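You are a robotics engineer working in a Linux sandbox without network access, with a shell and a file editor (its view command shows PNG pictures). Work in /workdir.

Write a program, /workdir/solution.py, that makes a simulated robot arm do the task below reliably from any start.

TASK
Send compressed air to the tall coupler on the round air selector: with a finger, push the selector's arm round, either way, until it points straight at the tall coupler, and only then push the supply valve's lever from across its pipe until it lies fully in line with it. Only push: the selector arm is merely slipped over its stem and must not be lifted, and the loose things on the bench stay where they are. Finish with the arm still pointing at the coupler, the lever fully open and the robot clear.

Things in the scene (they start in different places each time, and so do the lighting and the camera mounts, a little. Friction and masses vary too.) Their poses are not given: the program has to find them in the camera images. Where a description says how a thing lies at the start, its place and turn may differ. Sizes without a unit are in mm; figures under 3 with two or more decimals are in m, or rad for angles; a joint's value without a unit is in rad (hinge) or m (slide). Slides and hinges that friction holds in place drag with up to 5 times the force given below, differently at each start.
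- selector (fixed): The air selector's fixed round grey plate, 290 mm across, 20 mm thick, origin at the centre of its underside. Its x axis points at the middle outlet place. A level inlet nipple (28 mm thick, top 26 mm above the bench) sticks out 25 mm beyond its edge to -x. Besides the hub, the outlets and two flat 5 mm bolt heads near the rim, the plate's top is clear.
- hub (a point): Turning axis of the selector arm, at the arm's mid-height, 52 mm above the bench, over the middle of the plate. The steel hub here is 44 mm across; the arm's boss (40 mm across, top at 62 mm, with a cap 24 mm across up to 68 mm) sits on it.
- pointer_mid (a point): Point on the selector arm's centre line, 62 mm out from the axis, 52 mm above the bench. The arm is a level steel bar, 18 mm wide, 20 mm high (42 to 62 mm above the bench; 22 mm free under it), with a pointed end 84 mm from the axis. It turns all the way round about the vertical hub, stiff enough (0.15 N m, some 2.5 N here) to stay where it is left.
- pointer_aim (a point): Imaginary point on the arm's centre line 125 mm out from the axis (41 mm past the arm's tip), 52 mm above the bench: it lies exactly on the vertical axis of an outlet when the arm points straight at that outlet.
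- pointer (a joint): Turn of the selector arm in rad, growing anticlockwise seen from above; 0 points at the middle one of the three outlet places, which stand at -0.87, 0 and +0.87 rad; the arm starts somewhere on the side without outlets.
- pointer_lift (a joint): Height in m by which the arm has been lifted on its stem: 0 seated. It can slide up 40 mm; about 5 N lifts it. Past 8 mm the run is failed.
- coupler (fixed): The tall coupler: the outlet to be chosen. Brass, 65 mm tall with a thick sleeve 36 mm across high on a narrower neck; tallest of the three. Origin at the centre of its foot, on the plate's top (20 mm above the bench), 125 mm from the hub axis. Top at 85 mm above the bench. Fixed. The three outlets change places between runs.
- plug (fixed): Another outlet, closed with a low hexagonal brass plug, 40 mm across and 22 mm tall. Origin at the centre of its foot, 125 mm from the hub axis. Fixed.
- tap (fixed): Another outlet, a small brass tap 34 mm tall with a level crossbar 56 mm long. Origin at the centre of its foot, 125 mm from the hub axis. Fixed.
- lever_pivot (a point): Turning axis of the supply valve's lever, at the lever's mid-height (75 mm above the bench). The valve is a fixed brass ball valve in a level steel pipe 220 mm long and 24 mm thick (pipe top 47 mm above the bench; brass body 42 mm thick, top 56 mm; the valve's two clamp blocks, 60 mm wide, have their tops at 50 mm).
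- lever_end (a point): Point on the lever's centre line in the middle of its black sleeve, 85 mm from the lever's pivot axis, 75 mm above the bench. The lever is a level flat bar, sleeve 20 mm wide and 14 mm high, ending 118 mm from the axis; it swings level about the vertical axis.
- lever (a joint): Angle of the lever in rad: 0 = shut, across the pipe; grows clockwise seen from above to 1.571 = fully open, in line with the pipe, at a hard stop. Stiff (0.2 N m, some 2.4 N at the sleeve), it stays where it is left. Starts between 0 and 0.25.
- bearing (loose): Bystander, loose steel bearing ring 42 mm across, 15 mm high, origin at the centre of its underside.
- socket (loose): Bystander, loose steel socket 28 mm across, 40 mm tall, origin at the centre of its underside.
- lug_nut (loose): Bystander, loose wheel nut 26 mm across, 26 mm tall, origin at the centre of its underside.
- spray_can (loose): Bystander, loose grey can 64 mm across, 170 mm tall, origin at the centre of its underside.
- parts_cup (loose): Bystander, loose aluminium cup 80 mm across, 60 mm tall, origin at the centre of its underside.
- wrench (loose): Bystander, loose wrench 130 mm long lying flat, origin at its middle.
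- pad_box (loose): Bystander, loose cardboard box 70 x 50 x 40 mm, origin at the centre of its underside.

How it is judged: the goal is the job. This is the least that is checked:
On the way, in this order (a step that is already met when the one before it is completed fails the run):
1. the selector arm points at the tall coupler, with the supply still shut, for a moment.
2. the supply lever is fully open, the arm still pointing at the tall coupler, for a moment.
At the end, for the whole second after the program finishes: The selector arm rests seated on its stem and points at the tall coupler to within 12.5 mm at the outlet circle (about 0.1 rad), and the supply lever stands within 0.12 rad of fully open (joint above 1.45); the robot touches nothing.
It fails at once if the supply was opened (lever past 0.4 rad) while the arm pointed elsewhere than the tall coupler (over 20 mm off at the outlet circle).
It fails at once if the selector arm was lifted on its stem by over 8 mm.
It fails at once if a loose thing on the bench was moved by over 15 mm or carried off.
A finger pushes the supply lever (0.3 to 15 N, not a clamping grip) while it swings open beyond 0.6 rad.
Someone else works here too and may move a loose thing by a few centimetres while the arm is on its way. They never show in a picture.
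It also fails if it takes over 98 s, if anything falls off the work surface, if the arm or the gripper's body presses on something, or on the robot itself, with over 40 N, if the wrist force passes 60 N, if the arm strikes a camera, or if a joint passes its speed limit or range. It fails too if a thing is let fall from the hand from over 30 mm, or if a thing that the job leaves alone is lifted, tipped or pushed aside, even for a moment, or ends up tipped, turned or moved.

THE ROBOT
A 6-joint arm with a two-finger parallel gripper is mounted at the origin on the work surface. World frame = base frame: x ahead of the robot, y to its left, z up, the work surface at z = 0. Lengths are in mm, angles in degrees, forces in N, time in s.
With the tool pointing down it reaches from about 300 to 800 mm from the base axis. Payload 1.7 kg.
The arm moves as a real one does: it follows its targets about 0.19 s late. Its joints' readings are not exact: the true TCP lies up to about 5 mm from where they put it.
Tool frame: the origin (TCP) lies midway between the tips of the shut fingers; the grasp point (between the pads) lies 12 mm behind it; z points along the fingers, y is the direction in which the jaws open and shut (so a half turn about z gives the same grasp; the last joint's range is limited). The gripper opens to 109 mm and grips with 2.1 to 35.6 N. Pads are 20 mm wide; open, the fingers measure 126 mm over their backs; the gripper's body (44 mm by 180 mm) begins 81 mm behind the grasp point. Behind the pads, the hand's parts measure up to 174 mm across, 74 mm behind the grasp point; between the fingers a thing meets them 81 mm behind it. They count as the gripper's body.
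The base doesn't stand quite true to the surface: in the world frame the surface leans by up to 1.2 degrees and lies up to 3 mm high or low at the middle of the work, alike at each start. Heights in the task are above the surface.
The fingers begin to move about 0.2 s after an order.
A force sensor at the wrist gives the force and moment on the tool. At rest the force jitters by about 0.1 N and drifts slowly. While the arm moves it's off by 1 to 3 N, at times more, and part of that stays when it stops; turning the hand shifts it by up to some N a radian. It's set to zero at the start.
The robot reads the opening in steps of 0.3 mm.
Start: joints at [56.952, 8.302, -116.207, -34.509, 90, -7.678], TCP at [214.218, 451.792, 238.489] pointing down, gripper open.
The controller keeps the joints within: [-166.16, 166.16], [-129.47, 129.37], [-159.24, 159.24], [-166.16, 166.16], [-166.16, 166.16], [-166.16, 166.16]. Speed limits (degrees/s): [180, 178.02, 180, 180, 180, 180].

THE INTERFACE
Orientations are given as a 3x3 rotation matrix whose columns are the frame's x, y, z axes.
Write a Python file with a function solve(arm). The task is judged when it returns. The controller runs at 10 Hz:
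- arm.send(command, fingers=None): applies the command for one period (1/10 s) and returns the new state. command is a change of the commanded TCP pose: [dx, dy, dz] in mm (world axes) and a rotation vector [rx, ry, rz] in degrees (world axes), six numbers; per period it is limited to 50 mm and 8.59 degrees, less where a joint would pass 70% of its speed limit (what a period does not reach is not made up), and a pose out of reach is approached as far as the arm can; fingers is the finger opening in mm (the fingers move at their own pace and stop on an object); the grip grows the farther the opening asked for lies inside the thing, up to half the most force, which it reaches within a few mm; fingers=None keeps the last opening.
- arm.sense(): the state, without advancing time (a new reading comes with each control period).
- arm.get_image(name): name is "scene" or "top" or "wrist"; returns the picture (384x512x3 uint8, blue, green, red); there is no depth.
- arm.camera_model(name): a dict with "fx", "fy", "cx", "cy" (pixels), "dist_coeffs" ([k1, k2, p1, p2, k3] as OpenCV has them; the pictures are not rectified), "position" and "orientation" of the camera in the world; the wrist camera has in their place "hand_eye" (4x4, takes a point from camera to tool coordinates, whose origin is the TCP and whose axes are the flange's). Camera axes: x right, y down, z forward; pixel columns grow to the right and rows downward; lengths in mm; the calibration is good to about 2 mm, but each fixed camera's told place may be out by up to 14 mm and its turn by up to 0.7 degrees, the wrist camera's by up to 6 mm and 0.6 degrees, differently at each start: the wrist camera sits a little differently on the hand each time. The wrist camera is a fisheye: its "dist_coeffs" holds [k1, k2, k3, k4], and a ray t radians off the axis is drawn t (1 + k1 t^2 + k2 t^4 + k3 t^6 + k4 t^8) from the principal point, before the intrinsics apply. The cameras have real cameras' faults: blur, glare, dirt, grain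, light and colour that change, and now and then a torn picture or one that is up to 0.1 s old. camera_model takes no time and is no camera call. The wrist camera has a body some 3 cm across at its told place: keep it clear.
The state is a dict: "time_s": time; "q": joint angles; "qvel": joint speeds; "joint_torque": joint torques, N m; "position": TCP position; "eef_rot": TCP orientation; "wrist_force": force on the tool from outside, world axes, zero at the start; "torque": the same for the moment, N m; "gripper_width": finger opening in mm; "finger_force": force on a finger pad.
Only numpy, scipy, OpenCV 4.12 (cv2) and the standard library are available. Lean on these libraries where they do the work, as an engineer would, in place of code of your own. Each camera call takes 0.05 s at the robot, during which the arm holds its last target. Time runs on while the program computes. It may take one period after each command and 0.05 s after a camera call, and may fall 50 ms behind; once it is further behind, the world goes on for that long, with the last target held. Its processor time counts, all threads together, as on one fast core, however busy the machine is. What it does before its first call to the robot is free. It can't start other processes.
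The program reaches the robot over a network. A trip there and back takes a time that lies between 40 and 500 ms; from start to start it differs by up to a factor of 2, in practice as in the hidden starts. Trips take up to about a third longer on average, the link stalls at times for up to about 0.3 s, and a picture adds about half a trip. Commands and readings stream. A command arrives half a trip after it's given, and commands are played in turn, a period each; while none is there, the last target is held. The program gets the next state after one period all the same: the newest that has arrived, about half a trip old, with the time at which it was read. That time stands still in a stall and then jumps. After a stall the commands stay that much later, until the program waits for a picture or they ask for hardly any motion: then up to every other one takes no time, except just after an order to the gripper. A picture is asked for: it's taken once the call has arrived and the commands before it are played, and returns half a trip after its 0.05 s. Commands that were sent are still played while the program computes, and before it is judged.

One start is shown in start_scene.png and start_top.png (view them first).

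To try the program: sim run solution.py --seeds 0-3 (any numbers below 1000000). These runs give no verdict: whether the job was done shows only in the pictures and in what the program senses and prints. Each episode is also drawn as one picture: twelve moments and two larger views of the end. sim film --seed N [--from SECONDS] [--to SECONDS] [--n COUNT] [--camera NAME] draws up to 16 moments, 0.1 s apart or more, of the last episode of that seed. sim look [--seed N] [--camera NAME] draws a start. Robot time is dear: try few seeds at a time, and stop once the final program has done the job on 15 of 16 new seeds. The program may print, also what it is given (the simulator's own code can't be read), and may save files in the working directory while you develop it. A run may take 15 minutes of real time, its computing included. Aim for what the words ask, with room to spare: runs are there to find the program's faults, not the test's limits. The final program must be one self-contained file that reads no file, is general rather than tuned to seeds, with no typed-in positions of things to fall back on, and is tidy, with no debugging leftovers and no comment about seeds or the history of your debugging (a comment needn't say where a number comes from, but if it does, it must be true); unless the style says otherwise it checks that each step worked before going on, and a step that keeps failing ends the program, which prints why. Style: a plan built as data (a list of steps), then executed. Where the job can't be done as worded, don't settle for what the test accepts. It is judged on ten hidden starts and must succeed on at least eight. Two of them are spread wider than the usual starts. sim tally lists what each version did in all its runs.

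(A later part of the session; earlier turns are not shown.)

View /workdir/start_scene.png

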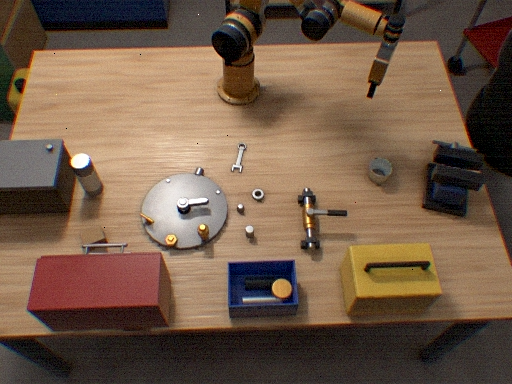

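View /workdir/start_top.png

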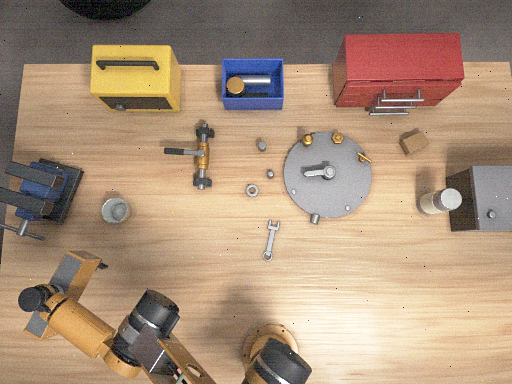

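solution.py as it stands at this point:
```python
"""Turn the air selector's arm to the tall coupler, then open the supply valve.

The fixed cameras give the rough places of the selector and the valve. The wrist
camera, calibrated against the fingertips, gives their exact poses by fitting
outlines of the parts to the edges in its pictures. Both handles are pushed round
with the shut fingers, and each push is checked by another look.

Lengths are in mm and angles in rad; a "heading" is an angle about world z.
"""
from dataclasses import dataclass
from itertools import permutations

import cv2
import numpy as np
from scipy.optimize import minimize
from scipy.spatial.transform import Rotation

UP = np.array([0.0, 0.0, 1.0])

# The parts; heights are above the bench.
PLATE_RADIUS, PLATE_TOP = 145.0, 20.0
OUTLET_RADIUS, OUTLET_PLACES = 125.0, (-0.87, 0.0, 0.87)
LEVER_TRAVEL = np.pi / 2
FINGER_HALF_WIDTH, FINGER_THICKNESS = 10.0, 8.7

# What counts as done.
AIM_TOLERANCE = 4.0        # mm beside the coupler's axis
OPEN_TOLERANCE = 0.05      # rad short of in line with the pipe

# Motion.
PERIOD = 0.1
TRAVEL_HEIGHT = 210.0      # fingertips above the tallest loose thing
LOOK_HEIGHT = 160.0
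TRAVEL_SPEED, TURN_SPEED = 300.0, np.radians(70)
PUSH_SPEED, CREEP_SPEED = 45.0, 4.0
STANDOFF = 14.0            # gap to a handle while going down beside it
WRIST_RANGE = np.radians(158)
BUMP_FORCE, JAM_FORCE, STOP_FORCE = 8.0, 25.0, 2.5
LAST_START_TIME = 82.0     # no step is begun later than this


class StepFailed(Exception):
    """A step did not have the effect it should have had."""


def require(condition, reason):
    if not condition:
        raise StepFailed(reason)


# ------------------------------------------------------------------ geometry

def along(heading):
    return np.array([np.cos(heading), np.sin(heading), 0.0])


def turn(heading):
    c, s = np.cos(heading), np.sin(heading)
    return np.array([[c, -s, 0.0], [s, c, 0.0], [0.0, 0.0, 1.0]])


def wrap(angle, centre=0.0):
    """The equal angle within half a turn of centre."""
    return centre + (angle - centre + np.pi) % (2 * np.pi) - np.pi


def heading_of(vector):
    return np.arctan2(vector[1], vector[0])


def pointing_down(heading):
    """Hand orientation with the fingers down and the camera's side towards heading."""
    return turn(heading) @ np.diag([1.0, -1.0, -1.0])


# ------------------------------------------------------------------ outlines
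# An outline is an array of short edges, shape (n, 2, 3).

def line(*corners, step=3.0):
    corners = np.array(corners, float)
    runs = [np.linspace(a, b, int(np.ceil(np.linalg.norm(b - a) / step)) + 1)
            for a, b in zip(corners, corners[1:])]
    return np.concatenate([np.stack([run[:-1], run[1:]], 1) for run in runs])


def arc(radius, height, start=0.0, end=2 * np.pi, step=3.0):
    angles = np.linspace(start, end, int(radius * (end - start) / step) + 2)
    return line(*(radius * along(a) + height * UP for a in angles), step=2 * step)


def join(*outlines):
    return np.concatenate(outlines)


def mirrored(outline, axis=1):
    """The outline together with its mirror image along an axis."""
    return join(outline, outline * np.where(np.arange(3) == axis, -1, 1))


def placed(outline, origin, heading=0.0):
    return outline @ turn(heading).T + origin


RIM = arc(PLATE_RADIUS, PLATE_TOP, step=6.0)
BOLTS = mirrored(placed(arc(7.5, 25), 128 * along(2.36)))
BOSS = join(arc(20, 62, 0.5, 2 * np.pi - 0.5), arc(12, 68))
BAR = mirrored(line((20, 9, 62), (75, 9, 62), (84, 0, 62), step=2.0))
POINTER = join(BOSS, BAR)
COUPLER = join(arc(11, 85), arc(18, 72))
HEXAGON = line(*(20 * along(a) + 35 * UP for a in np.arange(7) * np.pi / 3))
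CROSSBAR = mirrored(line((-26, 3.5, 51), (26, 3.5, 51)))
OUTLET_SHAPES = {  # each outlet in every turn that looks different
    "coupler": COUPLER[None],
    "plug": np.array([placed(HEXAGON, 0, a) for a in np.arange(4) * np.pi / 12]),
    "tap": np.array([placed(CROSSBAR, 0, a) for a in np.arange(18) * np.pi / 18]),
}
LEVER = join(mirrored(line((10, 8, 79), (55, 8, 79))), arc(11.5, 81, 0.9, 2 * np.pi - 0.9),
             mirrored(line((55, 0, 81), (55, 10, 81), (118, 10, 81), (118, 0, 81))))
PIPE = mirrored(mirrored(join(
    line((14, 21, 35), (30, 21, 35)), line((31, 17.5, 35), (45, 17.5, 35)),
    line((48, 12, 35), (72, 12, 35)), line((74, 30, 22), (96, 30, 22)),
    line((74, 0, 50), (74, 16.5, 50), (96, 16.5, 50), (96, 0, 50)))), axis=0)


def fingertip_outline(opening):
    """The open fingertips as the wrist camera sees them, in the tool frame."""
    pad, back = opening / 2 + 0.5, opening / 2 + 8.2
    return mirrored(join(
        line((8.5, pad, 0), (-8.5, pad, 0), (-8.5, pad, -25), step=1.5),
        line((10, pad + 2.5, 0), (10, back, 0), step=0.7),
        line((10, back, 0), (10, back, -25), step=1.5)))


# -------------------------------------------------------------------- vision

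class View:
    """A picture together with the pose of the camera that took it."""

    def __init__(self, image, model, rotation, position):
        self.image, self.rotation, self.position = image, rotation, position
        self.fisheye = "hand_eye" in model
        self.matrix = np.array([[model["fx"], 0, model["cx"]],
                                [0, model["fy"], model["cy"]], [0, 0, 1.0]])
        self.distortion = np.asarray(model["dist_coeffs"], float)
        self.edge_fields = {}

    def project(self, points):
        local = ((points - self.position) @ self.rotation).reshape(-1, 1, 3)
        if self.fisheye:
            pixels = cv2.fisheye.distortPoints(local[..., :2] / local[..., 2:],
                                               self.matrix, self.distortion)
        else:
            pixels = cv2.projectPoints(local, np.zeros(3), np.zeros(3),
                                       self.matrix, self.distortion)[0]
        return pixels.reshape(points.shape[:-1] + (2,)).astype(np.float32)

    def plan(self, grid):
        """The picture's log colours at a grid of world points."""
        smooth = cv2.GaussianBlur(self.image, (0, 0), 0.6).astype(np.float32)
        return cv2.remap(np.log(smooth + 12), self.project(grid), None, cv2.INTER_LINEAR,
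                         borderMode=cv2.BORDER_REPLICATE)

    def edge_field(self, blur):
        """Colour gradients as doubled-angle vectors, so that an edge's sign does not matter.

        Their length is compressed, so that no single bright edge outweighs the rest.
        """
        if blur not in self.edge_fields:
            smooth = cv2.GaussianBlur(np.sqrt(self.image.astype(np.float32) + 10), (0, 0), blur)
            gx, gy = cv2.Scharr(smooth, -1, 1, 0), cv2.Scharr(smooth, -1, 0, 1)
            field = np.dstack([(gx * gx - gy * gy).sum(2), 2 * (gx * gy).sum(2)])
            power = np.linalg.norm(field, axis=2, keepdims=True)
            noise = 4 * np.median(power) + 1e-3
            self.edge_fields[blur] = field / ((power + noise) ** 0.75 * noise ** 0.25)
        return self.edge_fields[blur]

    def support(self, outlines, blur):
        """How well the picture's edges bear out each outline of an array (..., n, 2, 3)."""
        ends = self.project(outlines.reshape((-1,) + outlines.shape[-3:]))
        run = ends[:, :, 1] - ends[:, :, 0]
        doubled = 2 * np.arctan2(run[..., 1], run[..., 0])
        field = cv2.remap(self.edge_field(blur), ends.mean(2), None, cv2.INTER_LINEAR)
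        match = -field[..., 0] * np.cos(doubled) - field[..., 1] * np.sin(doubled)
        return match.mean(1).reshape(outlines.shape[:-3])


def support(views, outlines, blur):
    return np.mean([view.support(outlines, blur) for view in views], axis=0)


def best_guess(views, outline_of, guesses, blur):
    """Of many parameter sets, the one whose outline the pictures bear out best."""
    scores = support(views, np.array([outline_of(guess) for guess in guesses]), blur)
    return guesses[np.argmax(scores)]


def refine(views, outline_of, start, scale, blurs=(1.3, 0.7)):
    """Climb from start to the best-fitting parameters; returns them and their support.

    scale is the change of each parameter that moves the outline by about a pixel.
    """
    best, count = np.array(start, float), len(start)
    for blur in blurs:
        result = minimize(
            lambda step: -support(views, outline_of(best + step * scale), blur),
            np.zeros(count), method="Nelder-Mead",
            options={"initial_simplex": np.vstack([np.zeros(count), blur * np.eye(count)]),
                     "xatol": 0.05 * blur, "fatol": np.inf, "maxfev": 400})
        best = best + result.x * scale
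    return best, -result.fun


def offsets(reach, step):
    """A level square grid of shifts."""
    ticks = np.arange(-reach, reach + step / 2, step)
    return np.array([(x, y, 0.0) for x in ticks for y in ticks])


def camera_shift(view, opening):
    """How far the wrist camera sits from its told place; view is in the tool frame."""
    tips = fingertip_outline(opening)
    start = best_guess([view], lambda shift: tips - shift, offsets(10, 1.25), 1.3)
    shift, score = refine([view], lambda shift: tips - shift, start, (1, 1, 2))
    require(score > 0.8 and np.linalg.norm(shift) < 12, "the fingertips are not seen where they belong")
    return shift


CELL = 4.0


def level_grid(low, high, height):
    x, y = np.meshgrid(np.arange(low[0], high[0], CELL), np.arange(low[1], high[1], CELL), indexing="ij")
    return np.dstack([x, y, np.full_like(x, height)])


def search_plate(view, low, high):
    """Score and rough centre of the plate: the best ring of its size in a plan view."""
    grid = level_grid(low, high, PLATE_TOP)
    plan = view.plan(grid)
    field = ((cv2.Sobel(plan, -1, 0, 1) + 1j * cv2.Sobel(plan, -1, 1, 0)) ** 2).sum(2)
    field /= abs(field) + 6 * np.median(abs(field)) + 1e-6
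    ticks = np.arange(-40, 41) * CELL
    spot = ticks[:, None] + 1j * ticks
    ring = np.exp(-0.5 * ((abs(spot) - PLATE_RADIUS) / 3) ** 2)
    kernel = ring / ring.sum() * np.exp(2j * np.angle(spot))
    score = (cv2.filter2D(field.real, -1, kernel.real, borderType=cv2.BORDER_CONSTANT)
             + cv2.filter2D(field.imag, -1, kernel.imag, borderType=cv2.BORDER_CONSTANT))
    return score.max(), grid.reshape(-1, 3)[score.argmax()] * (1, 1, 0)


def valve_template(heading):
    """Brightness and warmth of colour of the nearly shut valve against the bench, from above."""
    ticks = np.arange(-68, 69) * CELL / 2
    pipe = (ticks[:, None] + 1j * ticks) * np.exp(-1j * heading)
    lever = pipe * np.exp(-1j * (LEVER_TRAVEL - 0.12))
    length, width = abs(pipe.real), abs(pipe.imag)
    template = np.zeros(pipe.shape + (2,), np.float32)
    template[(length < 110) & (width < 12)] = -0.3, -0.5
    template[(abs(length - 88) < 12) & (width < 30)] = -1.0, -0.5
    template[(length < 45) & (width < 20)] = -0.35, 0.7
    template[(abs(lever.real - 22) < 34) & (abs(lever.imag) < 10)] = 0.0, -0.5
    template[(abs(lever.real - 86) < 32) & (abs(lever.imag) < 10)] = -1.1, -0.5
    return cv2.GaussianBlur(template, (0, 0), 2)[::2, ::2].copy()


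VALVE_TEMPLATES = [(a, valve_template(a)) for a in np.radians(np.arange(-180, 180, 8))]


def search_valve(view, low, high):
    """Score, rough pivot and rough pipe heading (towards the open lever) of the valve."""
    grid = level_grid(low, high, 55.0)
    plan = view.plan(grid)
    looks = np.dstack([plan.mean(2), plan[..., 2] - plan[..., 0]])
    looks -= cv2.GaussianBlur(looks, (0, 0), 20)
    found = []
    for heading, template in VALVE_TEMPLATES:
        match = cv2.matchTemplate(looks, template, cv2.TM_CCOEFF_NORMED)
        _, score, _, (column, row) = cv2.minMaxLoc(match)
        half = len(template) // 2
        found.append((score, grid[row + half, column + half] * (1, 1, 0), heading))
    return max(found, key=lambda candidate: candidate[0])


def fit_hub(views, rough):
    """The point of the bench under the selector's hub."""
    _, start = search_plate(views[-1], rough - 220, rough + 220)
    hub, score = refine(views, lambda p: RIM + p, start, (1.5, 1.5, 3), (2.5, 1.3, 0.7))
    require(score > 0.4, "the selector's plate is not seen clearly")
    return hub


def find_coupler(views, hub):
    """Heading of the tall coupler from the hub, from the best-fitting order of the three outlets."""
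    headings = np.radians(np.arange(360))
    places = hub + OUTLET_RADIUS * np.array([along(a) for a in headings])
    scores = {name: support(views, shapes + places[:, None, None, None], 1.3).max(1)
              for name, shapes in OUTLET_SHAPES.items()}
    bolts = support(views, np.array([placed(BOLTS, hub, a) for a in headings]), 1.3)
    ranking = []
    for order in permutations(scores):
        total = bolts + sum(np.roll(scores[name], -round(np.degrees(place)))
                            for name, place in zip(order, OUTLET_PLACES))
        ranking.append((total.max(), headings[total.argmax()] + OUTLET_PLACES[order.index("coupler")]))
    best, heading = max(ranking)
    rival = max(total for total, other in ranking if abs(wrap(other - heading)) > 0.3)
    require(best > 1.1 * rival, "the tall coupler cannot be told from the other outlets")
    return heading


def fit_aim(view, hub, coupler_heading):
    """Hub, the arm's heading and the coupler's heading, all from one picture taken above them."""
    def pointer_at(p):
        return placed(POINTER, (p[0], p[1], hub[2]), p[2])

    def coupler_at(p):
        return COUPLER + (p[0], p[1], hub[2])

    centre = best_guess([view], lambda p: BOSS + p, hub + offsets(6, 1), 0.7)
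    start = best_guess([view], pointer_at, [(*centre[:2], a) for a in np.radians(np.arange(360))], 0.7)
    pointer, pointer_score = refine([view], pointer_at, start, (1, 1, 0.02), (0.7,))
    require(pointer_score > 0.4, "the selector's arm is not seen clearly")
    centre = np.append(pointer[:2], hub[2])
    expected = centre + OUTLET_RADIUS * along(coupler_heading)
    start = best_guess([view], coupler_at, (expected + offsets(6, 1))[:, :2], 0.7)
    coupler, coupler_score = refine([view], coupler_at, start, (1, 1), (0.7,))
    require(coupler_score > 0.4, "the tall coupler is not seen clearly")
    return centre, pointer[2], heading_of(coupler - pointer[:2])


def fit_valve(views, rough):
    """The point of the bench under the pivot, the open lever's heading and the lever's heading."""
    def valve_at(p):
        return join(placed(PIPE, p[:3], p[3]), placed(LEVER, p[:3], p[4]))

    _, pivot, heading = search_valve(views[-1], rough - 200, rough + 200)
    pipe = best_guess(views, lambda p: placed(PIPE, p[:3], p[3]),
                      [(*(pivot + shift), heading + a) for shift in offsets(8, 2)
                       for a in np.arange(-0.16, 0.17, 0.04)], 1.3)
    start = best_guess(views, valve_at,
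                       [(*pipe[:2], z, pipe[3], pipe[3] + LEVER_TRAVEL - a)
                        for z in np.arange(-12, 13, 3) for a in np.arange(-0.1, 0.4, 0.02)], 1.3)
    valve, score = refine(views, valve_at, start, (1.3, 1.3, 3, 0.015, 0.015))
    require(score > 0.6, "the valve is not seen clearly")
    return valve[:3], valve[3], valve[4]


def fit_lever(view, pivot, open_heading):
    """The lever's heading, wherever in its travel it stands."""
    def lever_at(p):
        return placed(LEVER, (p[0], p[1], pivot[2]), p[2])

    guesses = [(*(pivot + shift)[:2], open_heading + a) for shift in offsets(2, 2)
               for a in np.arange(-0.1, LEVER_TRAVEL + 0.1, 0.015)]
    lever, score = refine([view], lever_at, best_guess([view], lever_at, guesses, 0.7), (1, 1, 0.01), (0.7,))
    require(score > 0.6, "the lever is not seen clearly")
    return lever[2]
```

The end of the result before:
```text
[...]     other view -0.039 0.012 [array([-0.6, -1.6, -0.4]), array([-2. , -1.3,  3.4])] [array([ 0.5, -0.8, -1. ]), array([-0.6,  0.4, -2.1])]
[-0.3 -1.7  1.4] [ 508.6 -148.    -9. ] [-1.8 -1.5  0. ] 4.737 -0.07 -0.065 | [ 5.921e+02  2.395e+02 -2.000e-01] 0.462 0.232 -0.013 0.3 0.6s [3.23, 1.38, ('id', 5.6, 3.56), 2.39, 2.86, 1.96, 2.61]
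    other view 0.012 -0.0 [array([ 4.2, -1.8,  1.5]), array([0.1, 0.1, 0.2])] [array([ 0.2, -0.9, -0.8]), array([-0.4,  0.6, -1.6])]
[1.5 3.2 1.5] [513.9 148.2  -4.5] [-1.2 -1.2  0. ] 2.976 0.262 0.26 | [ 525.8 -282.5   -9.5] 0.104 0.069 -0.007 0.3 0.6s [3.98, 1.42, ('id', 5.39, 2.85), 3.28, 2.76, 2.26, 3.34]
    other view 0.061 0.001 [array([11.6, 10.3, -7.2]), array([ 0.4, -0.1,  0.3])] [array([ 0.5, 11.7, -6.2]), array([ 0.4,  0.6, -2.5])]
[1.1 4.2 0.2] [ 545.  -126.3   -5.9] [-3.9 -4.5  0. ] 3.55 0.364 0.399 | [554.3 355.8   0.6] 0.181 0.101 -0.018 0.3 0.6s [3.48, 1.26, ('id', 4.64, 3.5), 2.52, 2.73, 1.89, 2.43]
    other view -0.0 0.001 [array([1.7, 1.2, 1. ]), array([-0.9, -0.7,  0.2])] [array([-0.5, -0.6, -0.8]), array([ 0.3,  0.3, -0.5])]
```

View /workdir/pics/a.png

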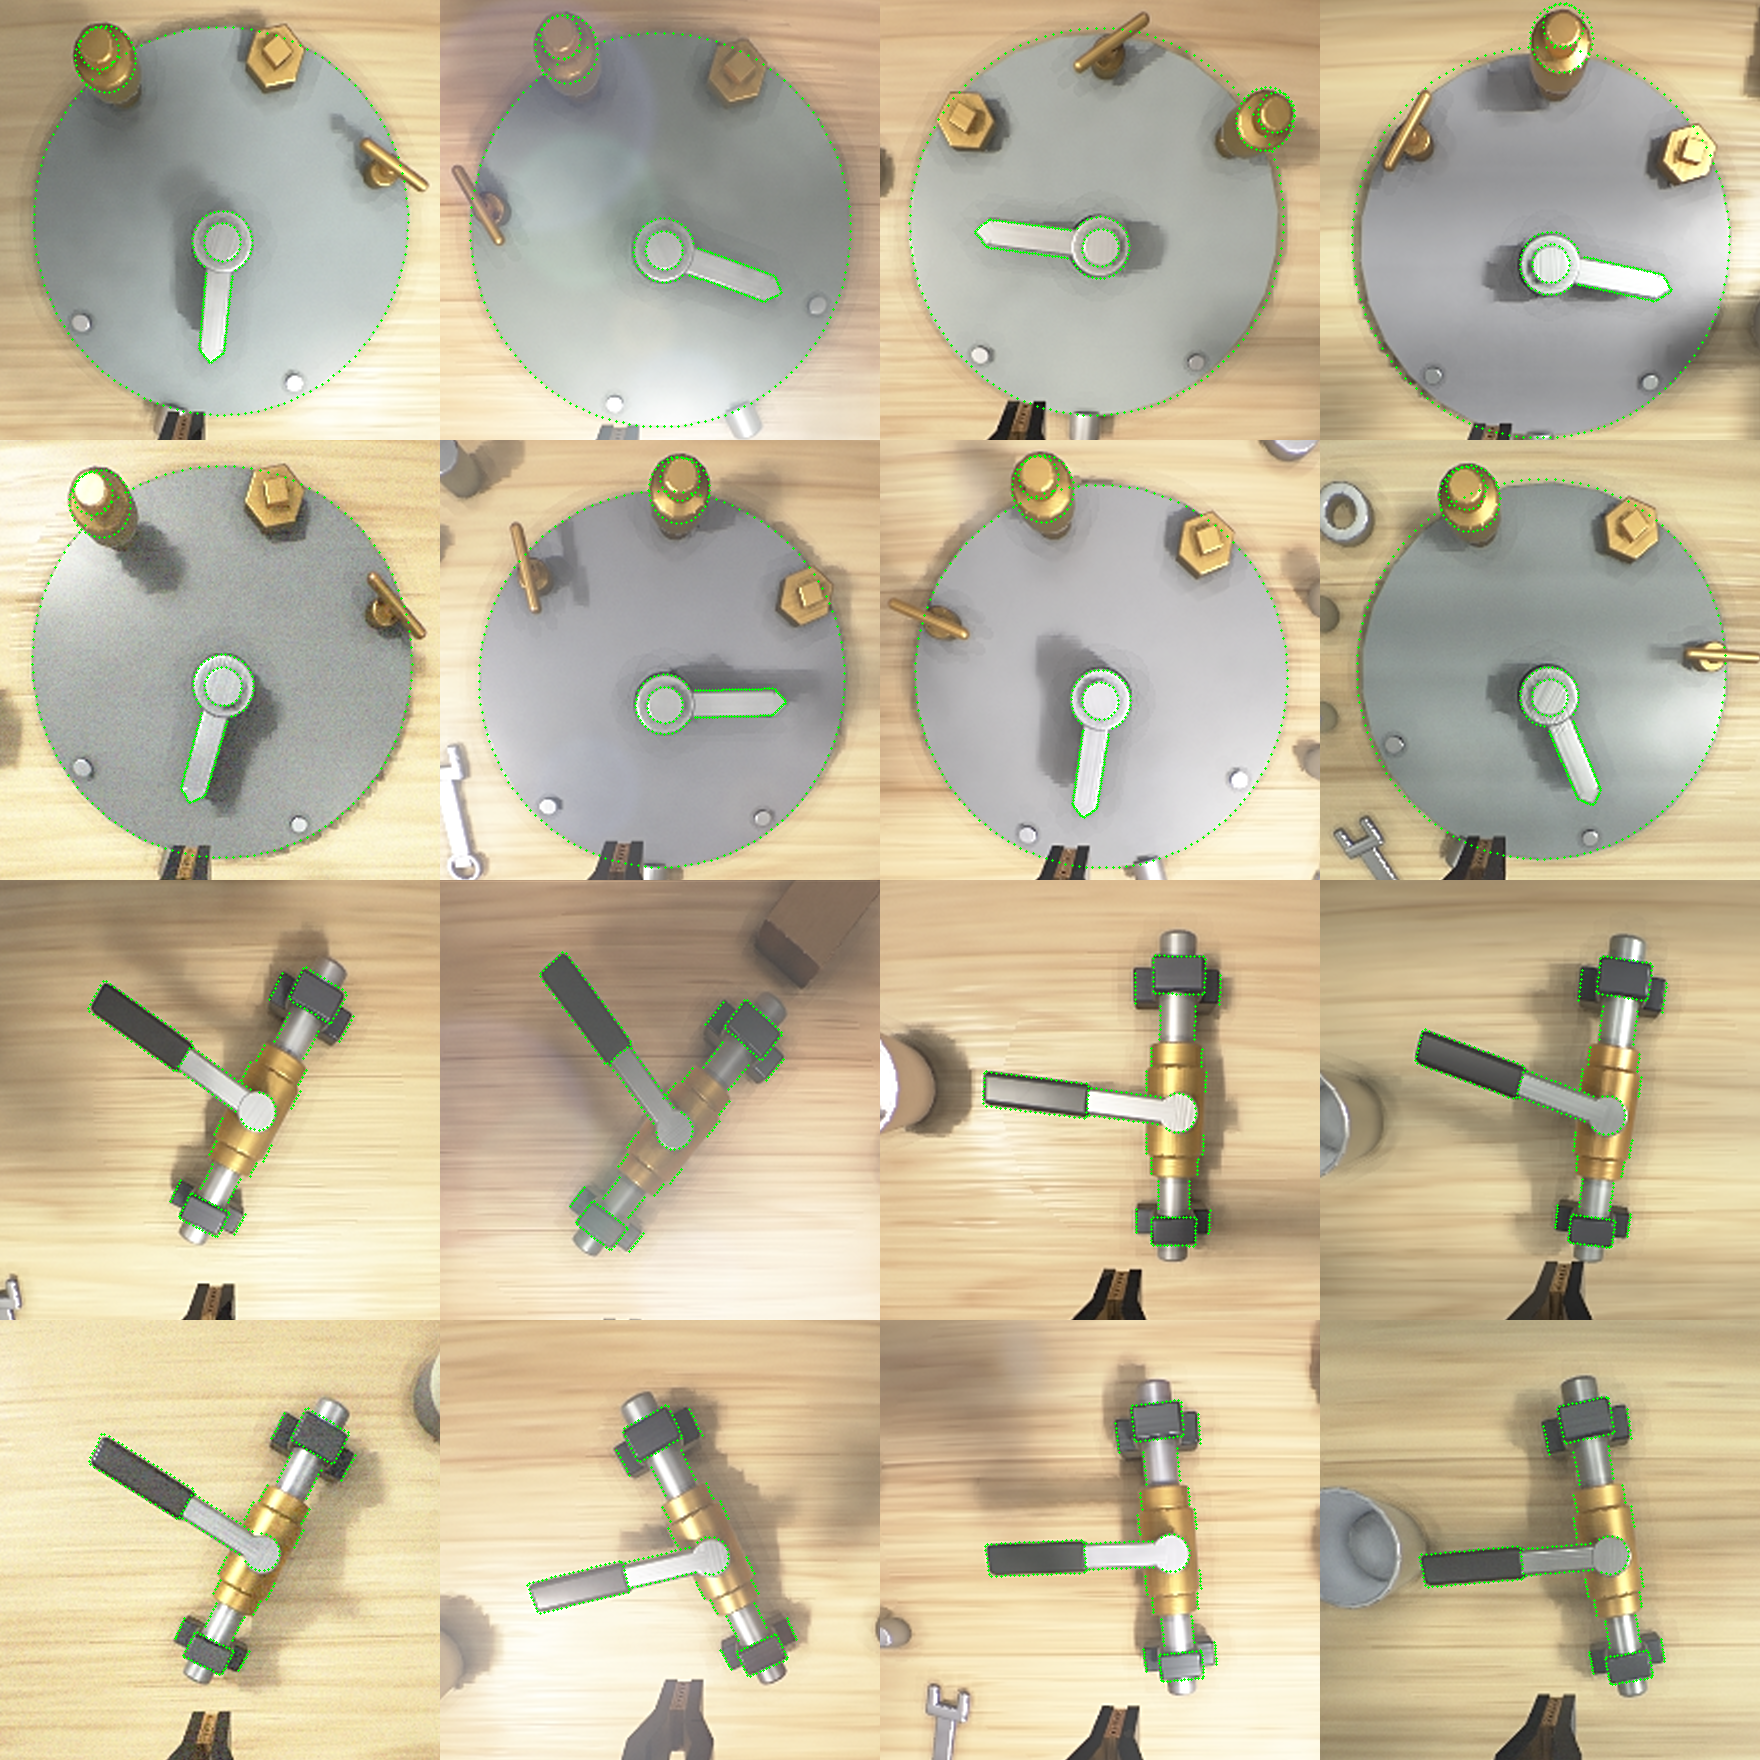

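```bash
cd /workdir; python3 - <<'E'
s=open('solution.py').read()
s=s.replace('''    def project(self, points):
        local''','''    def hues(self):
        """The same view with brightness taken out, so that shadows hardly show in it."""
        smooth = cv2.GaussianBlur(self.image.astype(np.float32) + 10, (0, 0), 0.5)
        return View(128 * smooth / smooth.mean(2, keepdims=True), self.model, self.rotation, self.position)

    def project(self, points):
        local''')
s=s.replace("self.image, self.rotation, self.position = image, rotation, position","self.image, self.model, self.rotation, self.position = image, model, rotation, position")
s=s.replace('''    _, start = search_plate(views[-1], rough - 220, rough + 220)
''','''    views = [view.hues() for view in views]
    _, start = search_plate(views[-1], rough - 220, rough + 220)
''')
open('solution.py','w').write(s)
E
python3 dev/t3.py
```

```text
[ 4.9 -0.9 -1.9] [450.7 281.2  -2.5] [-1.4 -0.6  0. ] 3.039 0.573 0.581 | [ 583.  -270.8   -7.7] -0.492 0.116 -0.009 0.5 0.9s [3.8, 1.87, ('id', 6.0, 3.9), 2.39, 2.39, 2.03, 3.01]
    other view 0.003 0.006 [array([-0.8, -0.4, -0.9]), array([0.4, 0.3, 0.2])] [array([ 0.1, -0.8, -0.3]), array([ 0.1,  0.7, -3. ])]
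[4.4 2.5 1.8] [495.2 272.2  -2. ] [-1.4 -3.   0. ] 4.381 0.454 0.465 | [ 474.2 -319.6  -12.2] -0.68 0.239 0.0 0.6 1.0s [3.28, 2.15, ('id', 5.12, 3.46), 2.33, 1.48, 1.67, 2.43]
    other view 0.039 0.001 [array([-0.4,  0.7, -0.8]), array([ 0.2, -0.1, -0.1])] [array([-0.7, -1. , -0.5]), array([ 0.5,  0.4, -1.6])]
[-0.8  2.1  2.3] [ 495.5 -228.8  -10.4] [-1.2 -2.1  0. ] 1.422 -0.922 -0.917 | [467.3 290.7  -1.4] -0.015 0.108 -0.01 0.5 0.9s [3.48, 1.99, ('id', 6.02, 3.72), 2.32, 2.55, 2.24, 3.26]
    other view -0.089 0.012 [array([-0.6,  0.4, -0.8]), array([ 0.2, -0.2, -0.1])] [array([-0.6, -1. , -1.3]), array([ 0.9,  0.4, -0.3])]
[-2.2  1.6  4.1] [ 505.3 -285.3  -11.9] [-1.  -2.5  0. ] 4.539 -0.052 -0.029 | [501.  295.1  -2.5] -0.134 0.214 -0.0 0.5 0.9s [3.71, 2.47, ('id', 5.79, 3.19), 2.81, 2.36, 2.34, 2.87]
    other view 0.01 -0.021 [array([-0.5,  0.1,  0. ]), array([ 0.5,  0. , -0.1])] [array([-0.2, -0.9, -1.2]), array([0.1, 0.2, 0. ])]
[3.5 0.2 3.2] [513.5 286.6  -2.1] [-1.4 -1.3  0. ] 2.844 0.591 0.598 | [ 396.3 -346.5  -12.6] -0.484 0.064 -0.007 0.5 1.0s [2.67, 1.14, ('id', 4.7, 2.8), 2.19, 1.78, 1.63, 2.36]
    other view -0.041 0.014 [array([-1.2, -1.1, -1.6]), array([0.5, 0.8, 0.3])] [array([ 0.5, -0.8, -1. ]), array([-0.6,  0.4, -2.1])]
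[-0.3 -1.7  1.4] [ 508.6 -148.9   -9.2] [-1.7 -0.8  0. ] 4.726 -0.07 -0.065 | [ 5.921e+02  2.395e+02 -2.000e-01] 0.462 0.232 -0.013 0.5 1.0s [3.23, 1.94, ('id', 5.51, 3.23), 2.4, 2.87, 1.96, 2.61]
    other view 0.023 -0.0 [array([-1.1, -0.4, -2.6]), array([0.3, 0.2, 0.7])] [array([ 0.2, -0.9, -0.8]), array([-0.4,  0.6, -1.6])]
[1.5 3.2 1.5] [514.2 148.4  -4.5] [-1.5 -1.3  0. ] 2.977 0.262 0.261 | [ 525.8 -282.5   -9.5] 0.104 0.069 -0.007 0.5 0.9s [3.98, 2.17, ('id', 5.21, 2.84), 3.28, 2.76, 2.26, 3.34]
    other view 0.06 0.001 [array([-0.7,  0. , -0.9]), array([ 0.2, -0. ,  0.3])] [array([ 0.5, 11.7, -6.2]), array([ 0.4,  0.6, -2.5])]
[1.1 4.2 0.2] [ 543.6 -128.8   -9.2] [-2.2 -2.   0. ] 3.549 0.381 0.398 | [554.3 355.8   0.6] 0.181 0.101 -0.018 0.5 0.8s [3.48, 1.88, ('id', 5.75, 3.31), 2.72, 2.85, 1.89, 2.43]
    other view 0.0 0.008 [array([-1. ,  0.5, -2.7]), array([ 0.4, -0.2,  0.8])] [array([-0.5, -0.6, -0.8]), array([ 0.3,  0.3, -0.5])]
```

```bash
cd /workdir; cat >> solution.py <<'E'


# --------------------------------------------------------------------- robot
# A pose is six numbers: the fingertips' place, the hand's heading (not wrapped, as the
# last joint's range is limited) and its lean, a rotation vector about level axes.

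def pose(place, heading, lean=(0.0, 0.0)):
    return np.array([*place, heading, *lean[:2]], float)


def orientation(of_pose):
    return Rotation.from_rotvec([*of_pose[4:], 0.0]) * Rotation.from_matrix(pointing_down(of_pose[3]))


def raised(of_pose, height):
    return pose((*of_pose[:2], height), of_pose[3], of_pose[4:])


class Robot:
    """Smooth guarded moves with the fingers shut, and calibrated pictures."""

    def __init__(self, arm):
        self.arm = arm
        self.models = {name: arm.camera_model(name) for name in ("top", "scene", "wrist")}
        self.camera_place = self.models["wrist"]["hand_eye"][:3, 3]
        self.state = arm.sense()
        place, base = self.state["position"], np.radians(self.state["q"][0])
        self.sideways_offset = place @ along(base + np.pi / 2)
        self.place, self.orientation = place, Rotation.from_matrix(self.state["eef_rot"])
        self.pose = pose(place, wrap(heading_of(self.state["eef_rot"][:, 0]), base))

    @property
    def force(self):
        return np.asarray(self.state["wrist_force"])

    def base_heading(self, place):
        """The first joint's angle when the hand points down at place."""
        return heading_of(place) - np.arcsin(self.sideways_offset / np.hypot(*place[:2]))

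    def reachable_heading(self, heading, place):
        base = self.base_heading(place)
        return np.clip(heading, base - WRIST_RANGE, base + WRIST_RANGE)

    def command(self, target):
        """Go towards a nearby pose for one period."""
        wanted = orientation(target)
        rotation = (wanted * self.orientation.inv()).as_rotvec(degrees=True)
        self.state = self.arm.send([*(target[:3] - self.place), *rotation], 0.0)
        self.pose, self.place, self.orientation = target, target[:3], wanted

    def follow(self, waypoints, speed, force_limit=JAM_FORCE):
        """Pass through the poses, starting and ending gently; fails if the force changes too much."""
        path = np.array([self.pose, *waypoints])
        legs = np.diff(path, axis=0)
        times = np.cumsum([0, *np.maximum(np.linalg.norm(legs[:, :3], axis=1) / speed,
                                          np.linalg.norm(legs[:, 3:], axis=1) / TURN_SPEED)])
        pace = np.convolve(np.ones(max(1, int(np.ceil(times[-1] / PERIOD)))), np.ones(RAMP_PERIODS))
        force_before = self.force
        for moment in times[-1] * np.cumsum(pace) / pace.sum():
            self.command(np.array([np.interp(moment, times, column) for column in path.T]))
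            require(np.linalg.norm(self.force - force_before) < force_limit, "the hand met something")

    def settle(self):
        """Wait until all commands have been played and the arm stands still."""
        self.arm.get_image("wrist")  # comes back only after the commands before it
        still = 0
        for _ in range(20):
            read_before = self.state["time_s"]
            self.command(self.pose)
            if self.state["time_s"] > read_before:
                still = still + 1 if np.abs(self.state["qvel"]).max() < 1.5 else 0
            if still == 2:
                break

    def arrive(self, waypoints, speed=TRAVEL_SPEED):
        """Move through free space and make sure of having got there."""
        for _ in range(2):
            self.follow(waypoints, speed)
            self.settle()
            place, actual = self.state["position"], Rotation.from_matrix(self.state["eef_rot"])
            if (np.linalg.norm(place - self.place) < 4
                    and (actual * self.orientation.inv()).magnitude() < 0.02):
                return
            self.place, self.orientation = place, actual
            waypoints = [self.pose]
        raise StepFailed("the hand does not get where it is sent")

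    def picture(self, name):
        """The median of three pictures, which drops a torn one and some of the grain."""
        pictures = [self.arm.get_image(name) for _ in range(3)]
        self.state = self.arm.sense()
        return np.sort(pictures, axis=0)[1]

    def fixed_view(self, name):
        model = self.models[name]
        return View(self.picture(name), model, model["orientation"], model["position"])

    def wrist_view(self, in_world=True):
        image, model = self.picture("wrist"), self.models["wrist"]
        rotation, place = model["hand_eye"][:3, :3], self.camera_place
        if in_world:
            hand = self.state["eef_rot"]
            rotation, place = hand @ rotation, self.state["position"] + hand @ place
        return View(image, model, rotation, place)

    def look_at(self, spot, height, heading=0.0):
        """A wrist view from straight above spot, with the fingertips at height over it."""
        place = spot - (pointing_down(heading) @ self.camera_place) * (1, 1, 0) + height * UP
        self.arrive([pose(place, heading)])
        return self.wrist_view()

    def push(self, pose_at, start, end, clear_height, to_stop=False):
        """Go down beside a handle, push it from heading start to end, back off and rise.

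        pose_at(heading, gap) is the pose with the finger gap mm behind the handle.
        With to_stop, the last bit is crept until the handle's hard stop is felt.
        """
        beside = pose_at(start, STANDOFF)
        self.arrive([raised(beside, clear_height), raised(beside, beside[2] + 35)])
        try:
            self.follow([beside], PUSH_SPEED, BUMP_FORCE)
            sweep = np.linspace(start, end, 2 + int(abs(end - start) / 0.04))
            self.follow([pose_at(heading, 0.0) for heading in sweep], PUSH_SPEED)
            self.settle()
            if to_stop:
                self.creep(pose_at(end, -2 * STOP_MARGIN))
            self.follow([pose_at(end, STANDOFF)], PUSH_SPEED)
        except StepFailed:
            self.follow([pose_at(min(np.linspace(start, end, 200), key=lambda heading: np.linalg.norm(
                pose_at(heading, 0.0)[:2] - self.pose[:2])), STANDOFF)], PUSH_SPEED, np.inf)
            raise
        finally:
            self.follow([raised(self.pose, clear_height)], TRAVEL_SPEED, np.inf)

    def creep(self, target):
        """Move slowly towards target until the resistance rises."""
        distance = np.linalg.norm(target[:3] - self.pose[:3])
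        direction = (target[:3] - self.pose[:3]) / distance
        force_before = self.force
        for step in np.linspace(self.pose, target, int(distance / (CREEP_SPEED * PERIOD)) + 1)[1:]:
            self.command(step)
            if (force_before - self.force) @ direction > STOP_FORCE:
                return


# ----------------------------------------------------------------------- job

class Job:
    """The steps of the job, and what they have found out so far."""

    def __init__(self, arm):
        self.robot = Robot(arm)
        self.hub = self.pivot = None              # points of the bench under the two axes
        self.coupler = self.pointer = None        # headings from the hub
        self.pipe = self.lever = None             # headings from the pivot
        self.push_shortfall = {1: 0.0, -1: 0.0}   # of the selector's arm, by pushing direction

    def calibrate_wrist_camera(self):
        robot = self.robot
        view = robot.wrist_view(in_world=False)
        robot.camera_place = robot.camera_place + camera_shift(view, robot.state["gripper_width"])

    def find_parts(self):
        """Rough places from whichever fixed camera shows each part best."""
        views = [self.robot.fixed_view(name) for name in ("top", "scene")]
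        plate_score, self.hub = max((search_plate(view, *WORK_AREA) for view in views),
                                    key=lambda found: found[0])
        valve_score, self.pivot, self.pipe = max((search_valve(view, *WORK_AREA) for view in views),
                                                 key=lambda found: found[0])
        require(plate_score > 0.3, "the selector is not in sight")
        require(valve_score > 0.35, "the valve is not in sight")

    def measure_selector(self):
        robot = self.robot
        robot.follow([raised(robot.pose, max(robot.pose[2], TRAVEL_HEIGHT))], TRAVEL_SPEED)
        beyond = robot.look_at(self.hub + 130 * along(0), TRAVEL_HEIGHT)
        self.hub = fit_hub([beyond], self.hub)
        above = robot.look_at(self.hub, LOOK_HEIGHT)
        hub = fit_hub([beyond, above], self.hub)
        self.hub, self.pointer, self.coupler = fit_aim(above, hub, find_coupler([beyond, above], hub))

    def pointer_hand_heading(self, heading):
        """Hand heading with the camera towards the hub, which keeps all of the hand over the plate."""
        return self.robot.reachable_heading(heading - np.pi, self.hub + POINTER_REACH * along(heading))

    def turn_selector(self):
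        """Push the arm the way round that the last joint can follow, and look at the result."""
        robot = self.robot
        end = wrap(self.coupler, robot.base_heading(self.hub) + np.pi)
        start = wrap(self.pointer, robot.base_heading(self.hub) + np.pi)
        if abs(wrap(self.pointer - end)) < 0.35:
            start = wrap(self.pointer, end)
        direction = 1 if end > start else -1

        def pose_at(heading, gap):
            hand = self.pointer_hand_heading(heading)
            behind = POINTER_HALF_WIDTH + finger_reach(hand - heading) + gap
            return pose(placed(np.array([POINTER_REACH, -direction * behind, POINTER_PUSH_HEIGHT]),
                               self.hub, heading), hand)

        pushed_to = end + self.push_shortfall[direction]
        try:
            robot.push(pose_at, start, pushed_to, self.hub[2] + LOOK_HEIGHT)
        finally:
            self.see_selector()
        self.push_shortfall[direction] = np.clip(wrap(pushed_to - self.pointer), -0.15, 0.15)
        self.require_aimed()

    def see_selector(self):
        """Look from above the line between hub and coupler, where heights cannot skew the aim."""
        heading = wrap(self.coupler, self.robot.base_heading(self.hub) + np.pi)
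        view = self.robot.look_at(self.hub + 45 * along(heading), LOOK_HEIGHT,
                                  self.pointer_hand_heading(heading))
        _, self.pointer, self.coupler = fit_aim(view, self.hub, self.coupler)

    def require_aimed(self):
        miss = OUTLET_RADIUS * wrap(self.pointer - self.coupler)
        print(f"  the arm points {miss:+.1f} mm beside the coupler")
        require(abs(miss) < AIM_TOLERANCE, "the arm does not point at the coupler")

    def measure_valve(self):
        robot = self.robot
        robot.follow([raised(robot.pose, self.hub[2] + TRAVEL_HEIGHT)], TRAVEL_SPEED)
        views = [robot.look_at(self.pivot + out * along(self.pipe + LEVER_TRAVEL), TRAVEL_HEIGHT)
                 for out in (110, 0)]
        self.pivot, self.pipe, self.lever = fit_valve(views, self.pivot)

    def open_valve(self):
        """Push the lever to its stop, and look at the result.

        The hand leans in over the pivot, so that its low parts stay within the lever's own
        circle, and is turned so that just one finger touches.
        """
        def pose_at(heading, gap):
            behind = LEVER_HALF_WIDTH + finger_reach(LEVER_HAND_TURN) + gap
            return pose(placed(np.array([LEVER_REACH, behind, LEVER_PUSH_HEIGHT]), self.pivot, heading),
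                        heading + LEVER_HAND_TURN, LEVER_HAND_LEAN * along(heading - np.pi / 2))

        end = min(self.pipe + STOP_MARGIN / LEVER_REACH, self.lever)
        try:
            self.robot.push(pose_at, self.lever, end, self.pivot[2] + TRAVEL_HEIGHT, to_stop=True)
        finally:
            view = self.robot.look_at(self.pivot + 20 * along(self.pipe), TRAVEL_HEIGHT)
            self.lever = fit_lever(view, self.pivot, self.pipe)
        print(f"  the lever stands {self.lever - self.pipe:+.3f} rad from the pipe's line")
        require(self.lever - self.pipe < OPEN_TOLERANCE, "the lever is not fully open")


def finger_reach(skew):
    """How far the shut fingertips reach sideways when the hand's heading is skew to a handle."""
    return FINGER_HALF_WIDTH * abs(np.sin(skew)) + FINGER_THICKNESS * abs(np.cos(skew))


@dataclass(frozen=True)
class Step:
    name: str
    action: object  # a method of Job, which raises StepFailed unless it has worked
    tries: int


PLAN = [
    Step("calibrate the wrist camera", Job.calibrate_wrist_camera, 3),
    Step("find the selector and the valve", Job.find_parts, 3),
    Step("measure the selector", Job.measure_selector, 3),
    Step("turn the selector's arm to the coupler", Job.turn_selector, 4),
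    Step("measure the valve", Job.measure_valve, 3),
    Step("open the valve", Job.open_valve, 3),
]


def run(step, job):
    """Try a step until it works; returns why it did not, or None."""
    reason = None
    for _ in range(step.tries):
        now = job.robot.state["time_s"]
        if now > LAST_START_TIME:
            return "there is no time left"
        print(f"{now:5.1f} s: {step.name}")
        try:
            step.action(job)
            return None
        except StepFailed as failure:
            reason = str(failure)
            print(f"  failed: {reason}")
    return reason


def solve(arm):
    job = Job(arm)
    for step in PLAN:
        reason = run(step, job)
        if reason:
            print(f"Stopped: could not {step.name}, because {reason}.")
            return
    print("Done: the arm points at the tall coupler and the supply is open.")
E
python3 - <<'E'
s=open('solution.py').read()
a=s.index("# Motion.");b=s.index("class StepFailed")
s=s[:a]+'''# Where and how the handles are pushed.
POINTER_REACH, POINTER_PUSH_HEIGHT = 62.0, 41.0
LEVER_REACH, LEVER_PUSH_HEIGHT = 92.0, 71.0
LEVER_HAND_TURN, LEVER_HAND_LEAN = np.radians(-65), np.radians(30)
STANDOFF = 14.0            # gap to a handle while going down or up beside it
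STOP_MARGIN = 5.0          # the lever is crept from this far before its stop

# Motion.
WORK_AREA = (150.0, -700.0), (850.0, 700.0)  # corners of the bench area that is searched
PERIOD, RAMP_PERIODS = 0.1, 4
TRAVEL_HEIGHT = 200.0      # fingertips above the tallest loose thing
LOOK_HEIGHT = 165.0        # used over the plate only
TRAVEL_SPEED, PUSH_SPEED, CREEP_SPEED = 280.0, 45.0, 4.0
TURN_SPEED = np.radians(70)
WRIST_RANGE = np.radians(158)
BUMP_FORCE, JAM_FORCE, STOP_FORCE = 8.0, 25.0, 2.5
LAST_START_TIME = 82.0     # no step is begun later than this


'''+s[b:]
s=s.replace("LEVER_TRAVEL = np.pi / 2\n","POINTER_HALF_WIDTH, LEVER_HALF_WIDTH, LEVER_TRAVEL = 9.0, 10.0, np.pi / 2\n")
open('solution.py','w').write(s)
E
cat > dev/logtail.py <<'E'


# ---- development wrapper
import pickle, sys, time as _t
_solve=solve
class _Spy:
    def __init__(s,a): s.a=a;s.log=[]
    def __getattr__(s,n): return getattr(s.a,n)
    def send(s,c,f=None):
        r=s.a.send(c,f);s.log.append((sys._getframe(2).f_code.co_name,list(c),r));return r
_fits=[]
def _wrapfit(name):
    f=globals()[name]
    def g(*a):
        rec=[name,[[ (v.image,v.model,v.rotation,v.position) for v in x] if isinstance(x,list) else (x.image,x.model,x.rotation,x.position) if isinstance(x,View) else x for x in a],None];_fits.append(rec)
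        r=f(*a);rec[2]=r
        print('   ',name,[np.round(x,3 if np.ndim(x)==0 else 1).tolist() for x in (r if isinstance(r,tuple) else [r])]);return r
    globals()[name]=g
for _n in 'camera_shift fit_hub find_coupler fit_aim fit_valve fit_lever'.split(): _wrapfit(_n)
def solve(arm):
    a=_Spy(arm)
    try: _solve(a)
    finally:
        top=[arm.get_image(n) for n in('top','scene')]
        f=f'/workdir/data/r_{int(_t.time()*10)%10**8}.pkl';pickle.dump((a.log,_fits,top),open(f,'wb'))
        q=np.array([l[2]['q'] for l in a.log]);print(f,'q',q.min(0).round(),q.max(0).round())
E
cat solution.py dev/logtail.py > dev/logged.py; sim run dev/logged.py --seeds 1
```

```text
seed 1: ran (64.45 s, 1.38 s of it while the program computed)
  peaks (forces smoothed over 0.04 s; joint_speed as a share of its limit): {'wrist_N': 14.31, 'joint_speed': 0.52}
  printed:
      0.0 s: calibrate the wrist camera
        camera_shift [[2.6, 5.0, 1.3]]
      0.6 s: find the selector and the valve
      2.0 s: measure the selector
        fit_hub [[569.5, -145.1, -9.7]]
        fit_hub [[570.2, -144.5, -8.8]]
        find_coupler [-0.469]
        fit_aim [[568.7, -145.9, -8.8], 3.485, -0.466]
      9.4 s: turn the selector's arm to the coupler
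        fit_aim [[567.8, -147.0, -8.8], 5.708, -0.469]
      the arm points -13.3 mm beside the coupler
      failed: the arm does not point at the coupler
     20.1 s: turn the selector's arm to the coupler
        fit_aim [[567.6, -147.0, -8.8], 5.871, -0.465]
      the arm points +6.7 mm beside the coupler
      failed: the arm does not point at the coupler
     27.5 s: turn the selector's arm to the coupler
        fit_aim [[567.7, -147.0, -8.8], 5.867, -0.468]
      the arm points +6.5 mm beside the coupler
      failed: the arm does not point at the coupler
     34.8 s: turn the selector's arm to the coupler
        fit_aim [[567.5, -147.0, -8.8], 5.829, -0.466]
      the arm points +1.5 mm beside the coupler
     42.3 s: measure the valve
        fit_valve [[475.8, 131.6, -4.0], -0.102, 1.229]
     48.8 s: open the valve
        fit_lever [-0.105]
      the lever stands -0.002 rad from the pipe's line
    Done: the arm points at the tall coupler and the supply is open.
    /workdir/data/r_92181616.pkl q [ -27.    1. -136. -124.   82. -162.] [ 57.  60. -78. -28. 116.  78.]
seed 1 drawn, picture: /workdir/pics/film_10_1.png
1 run
```

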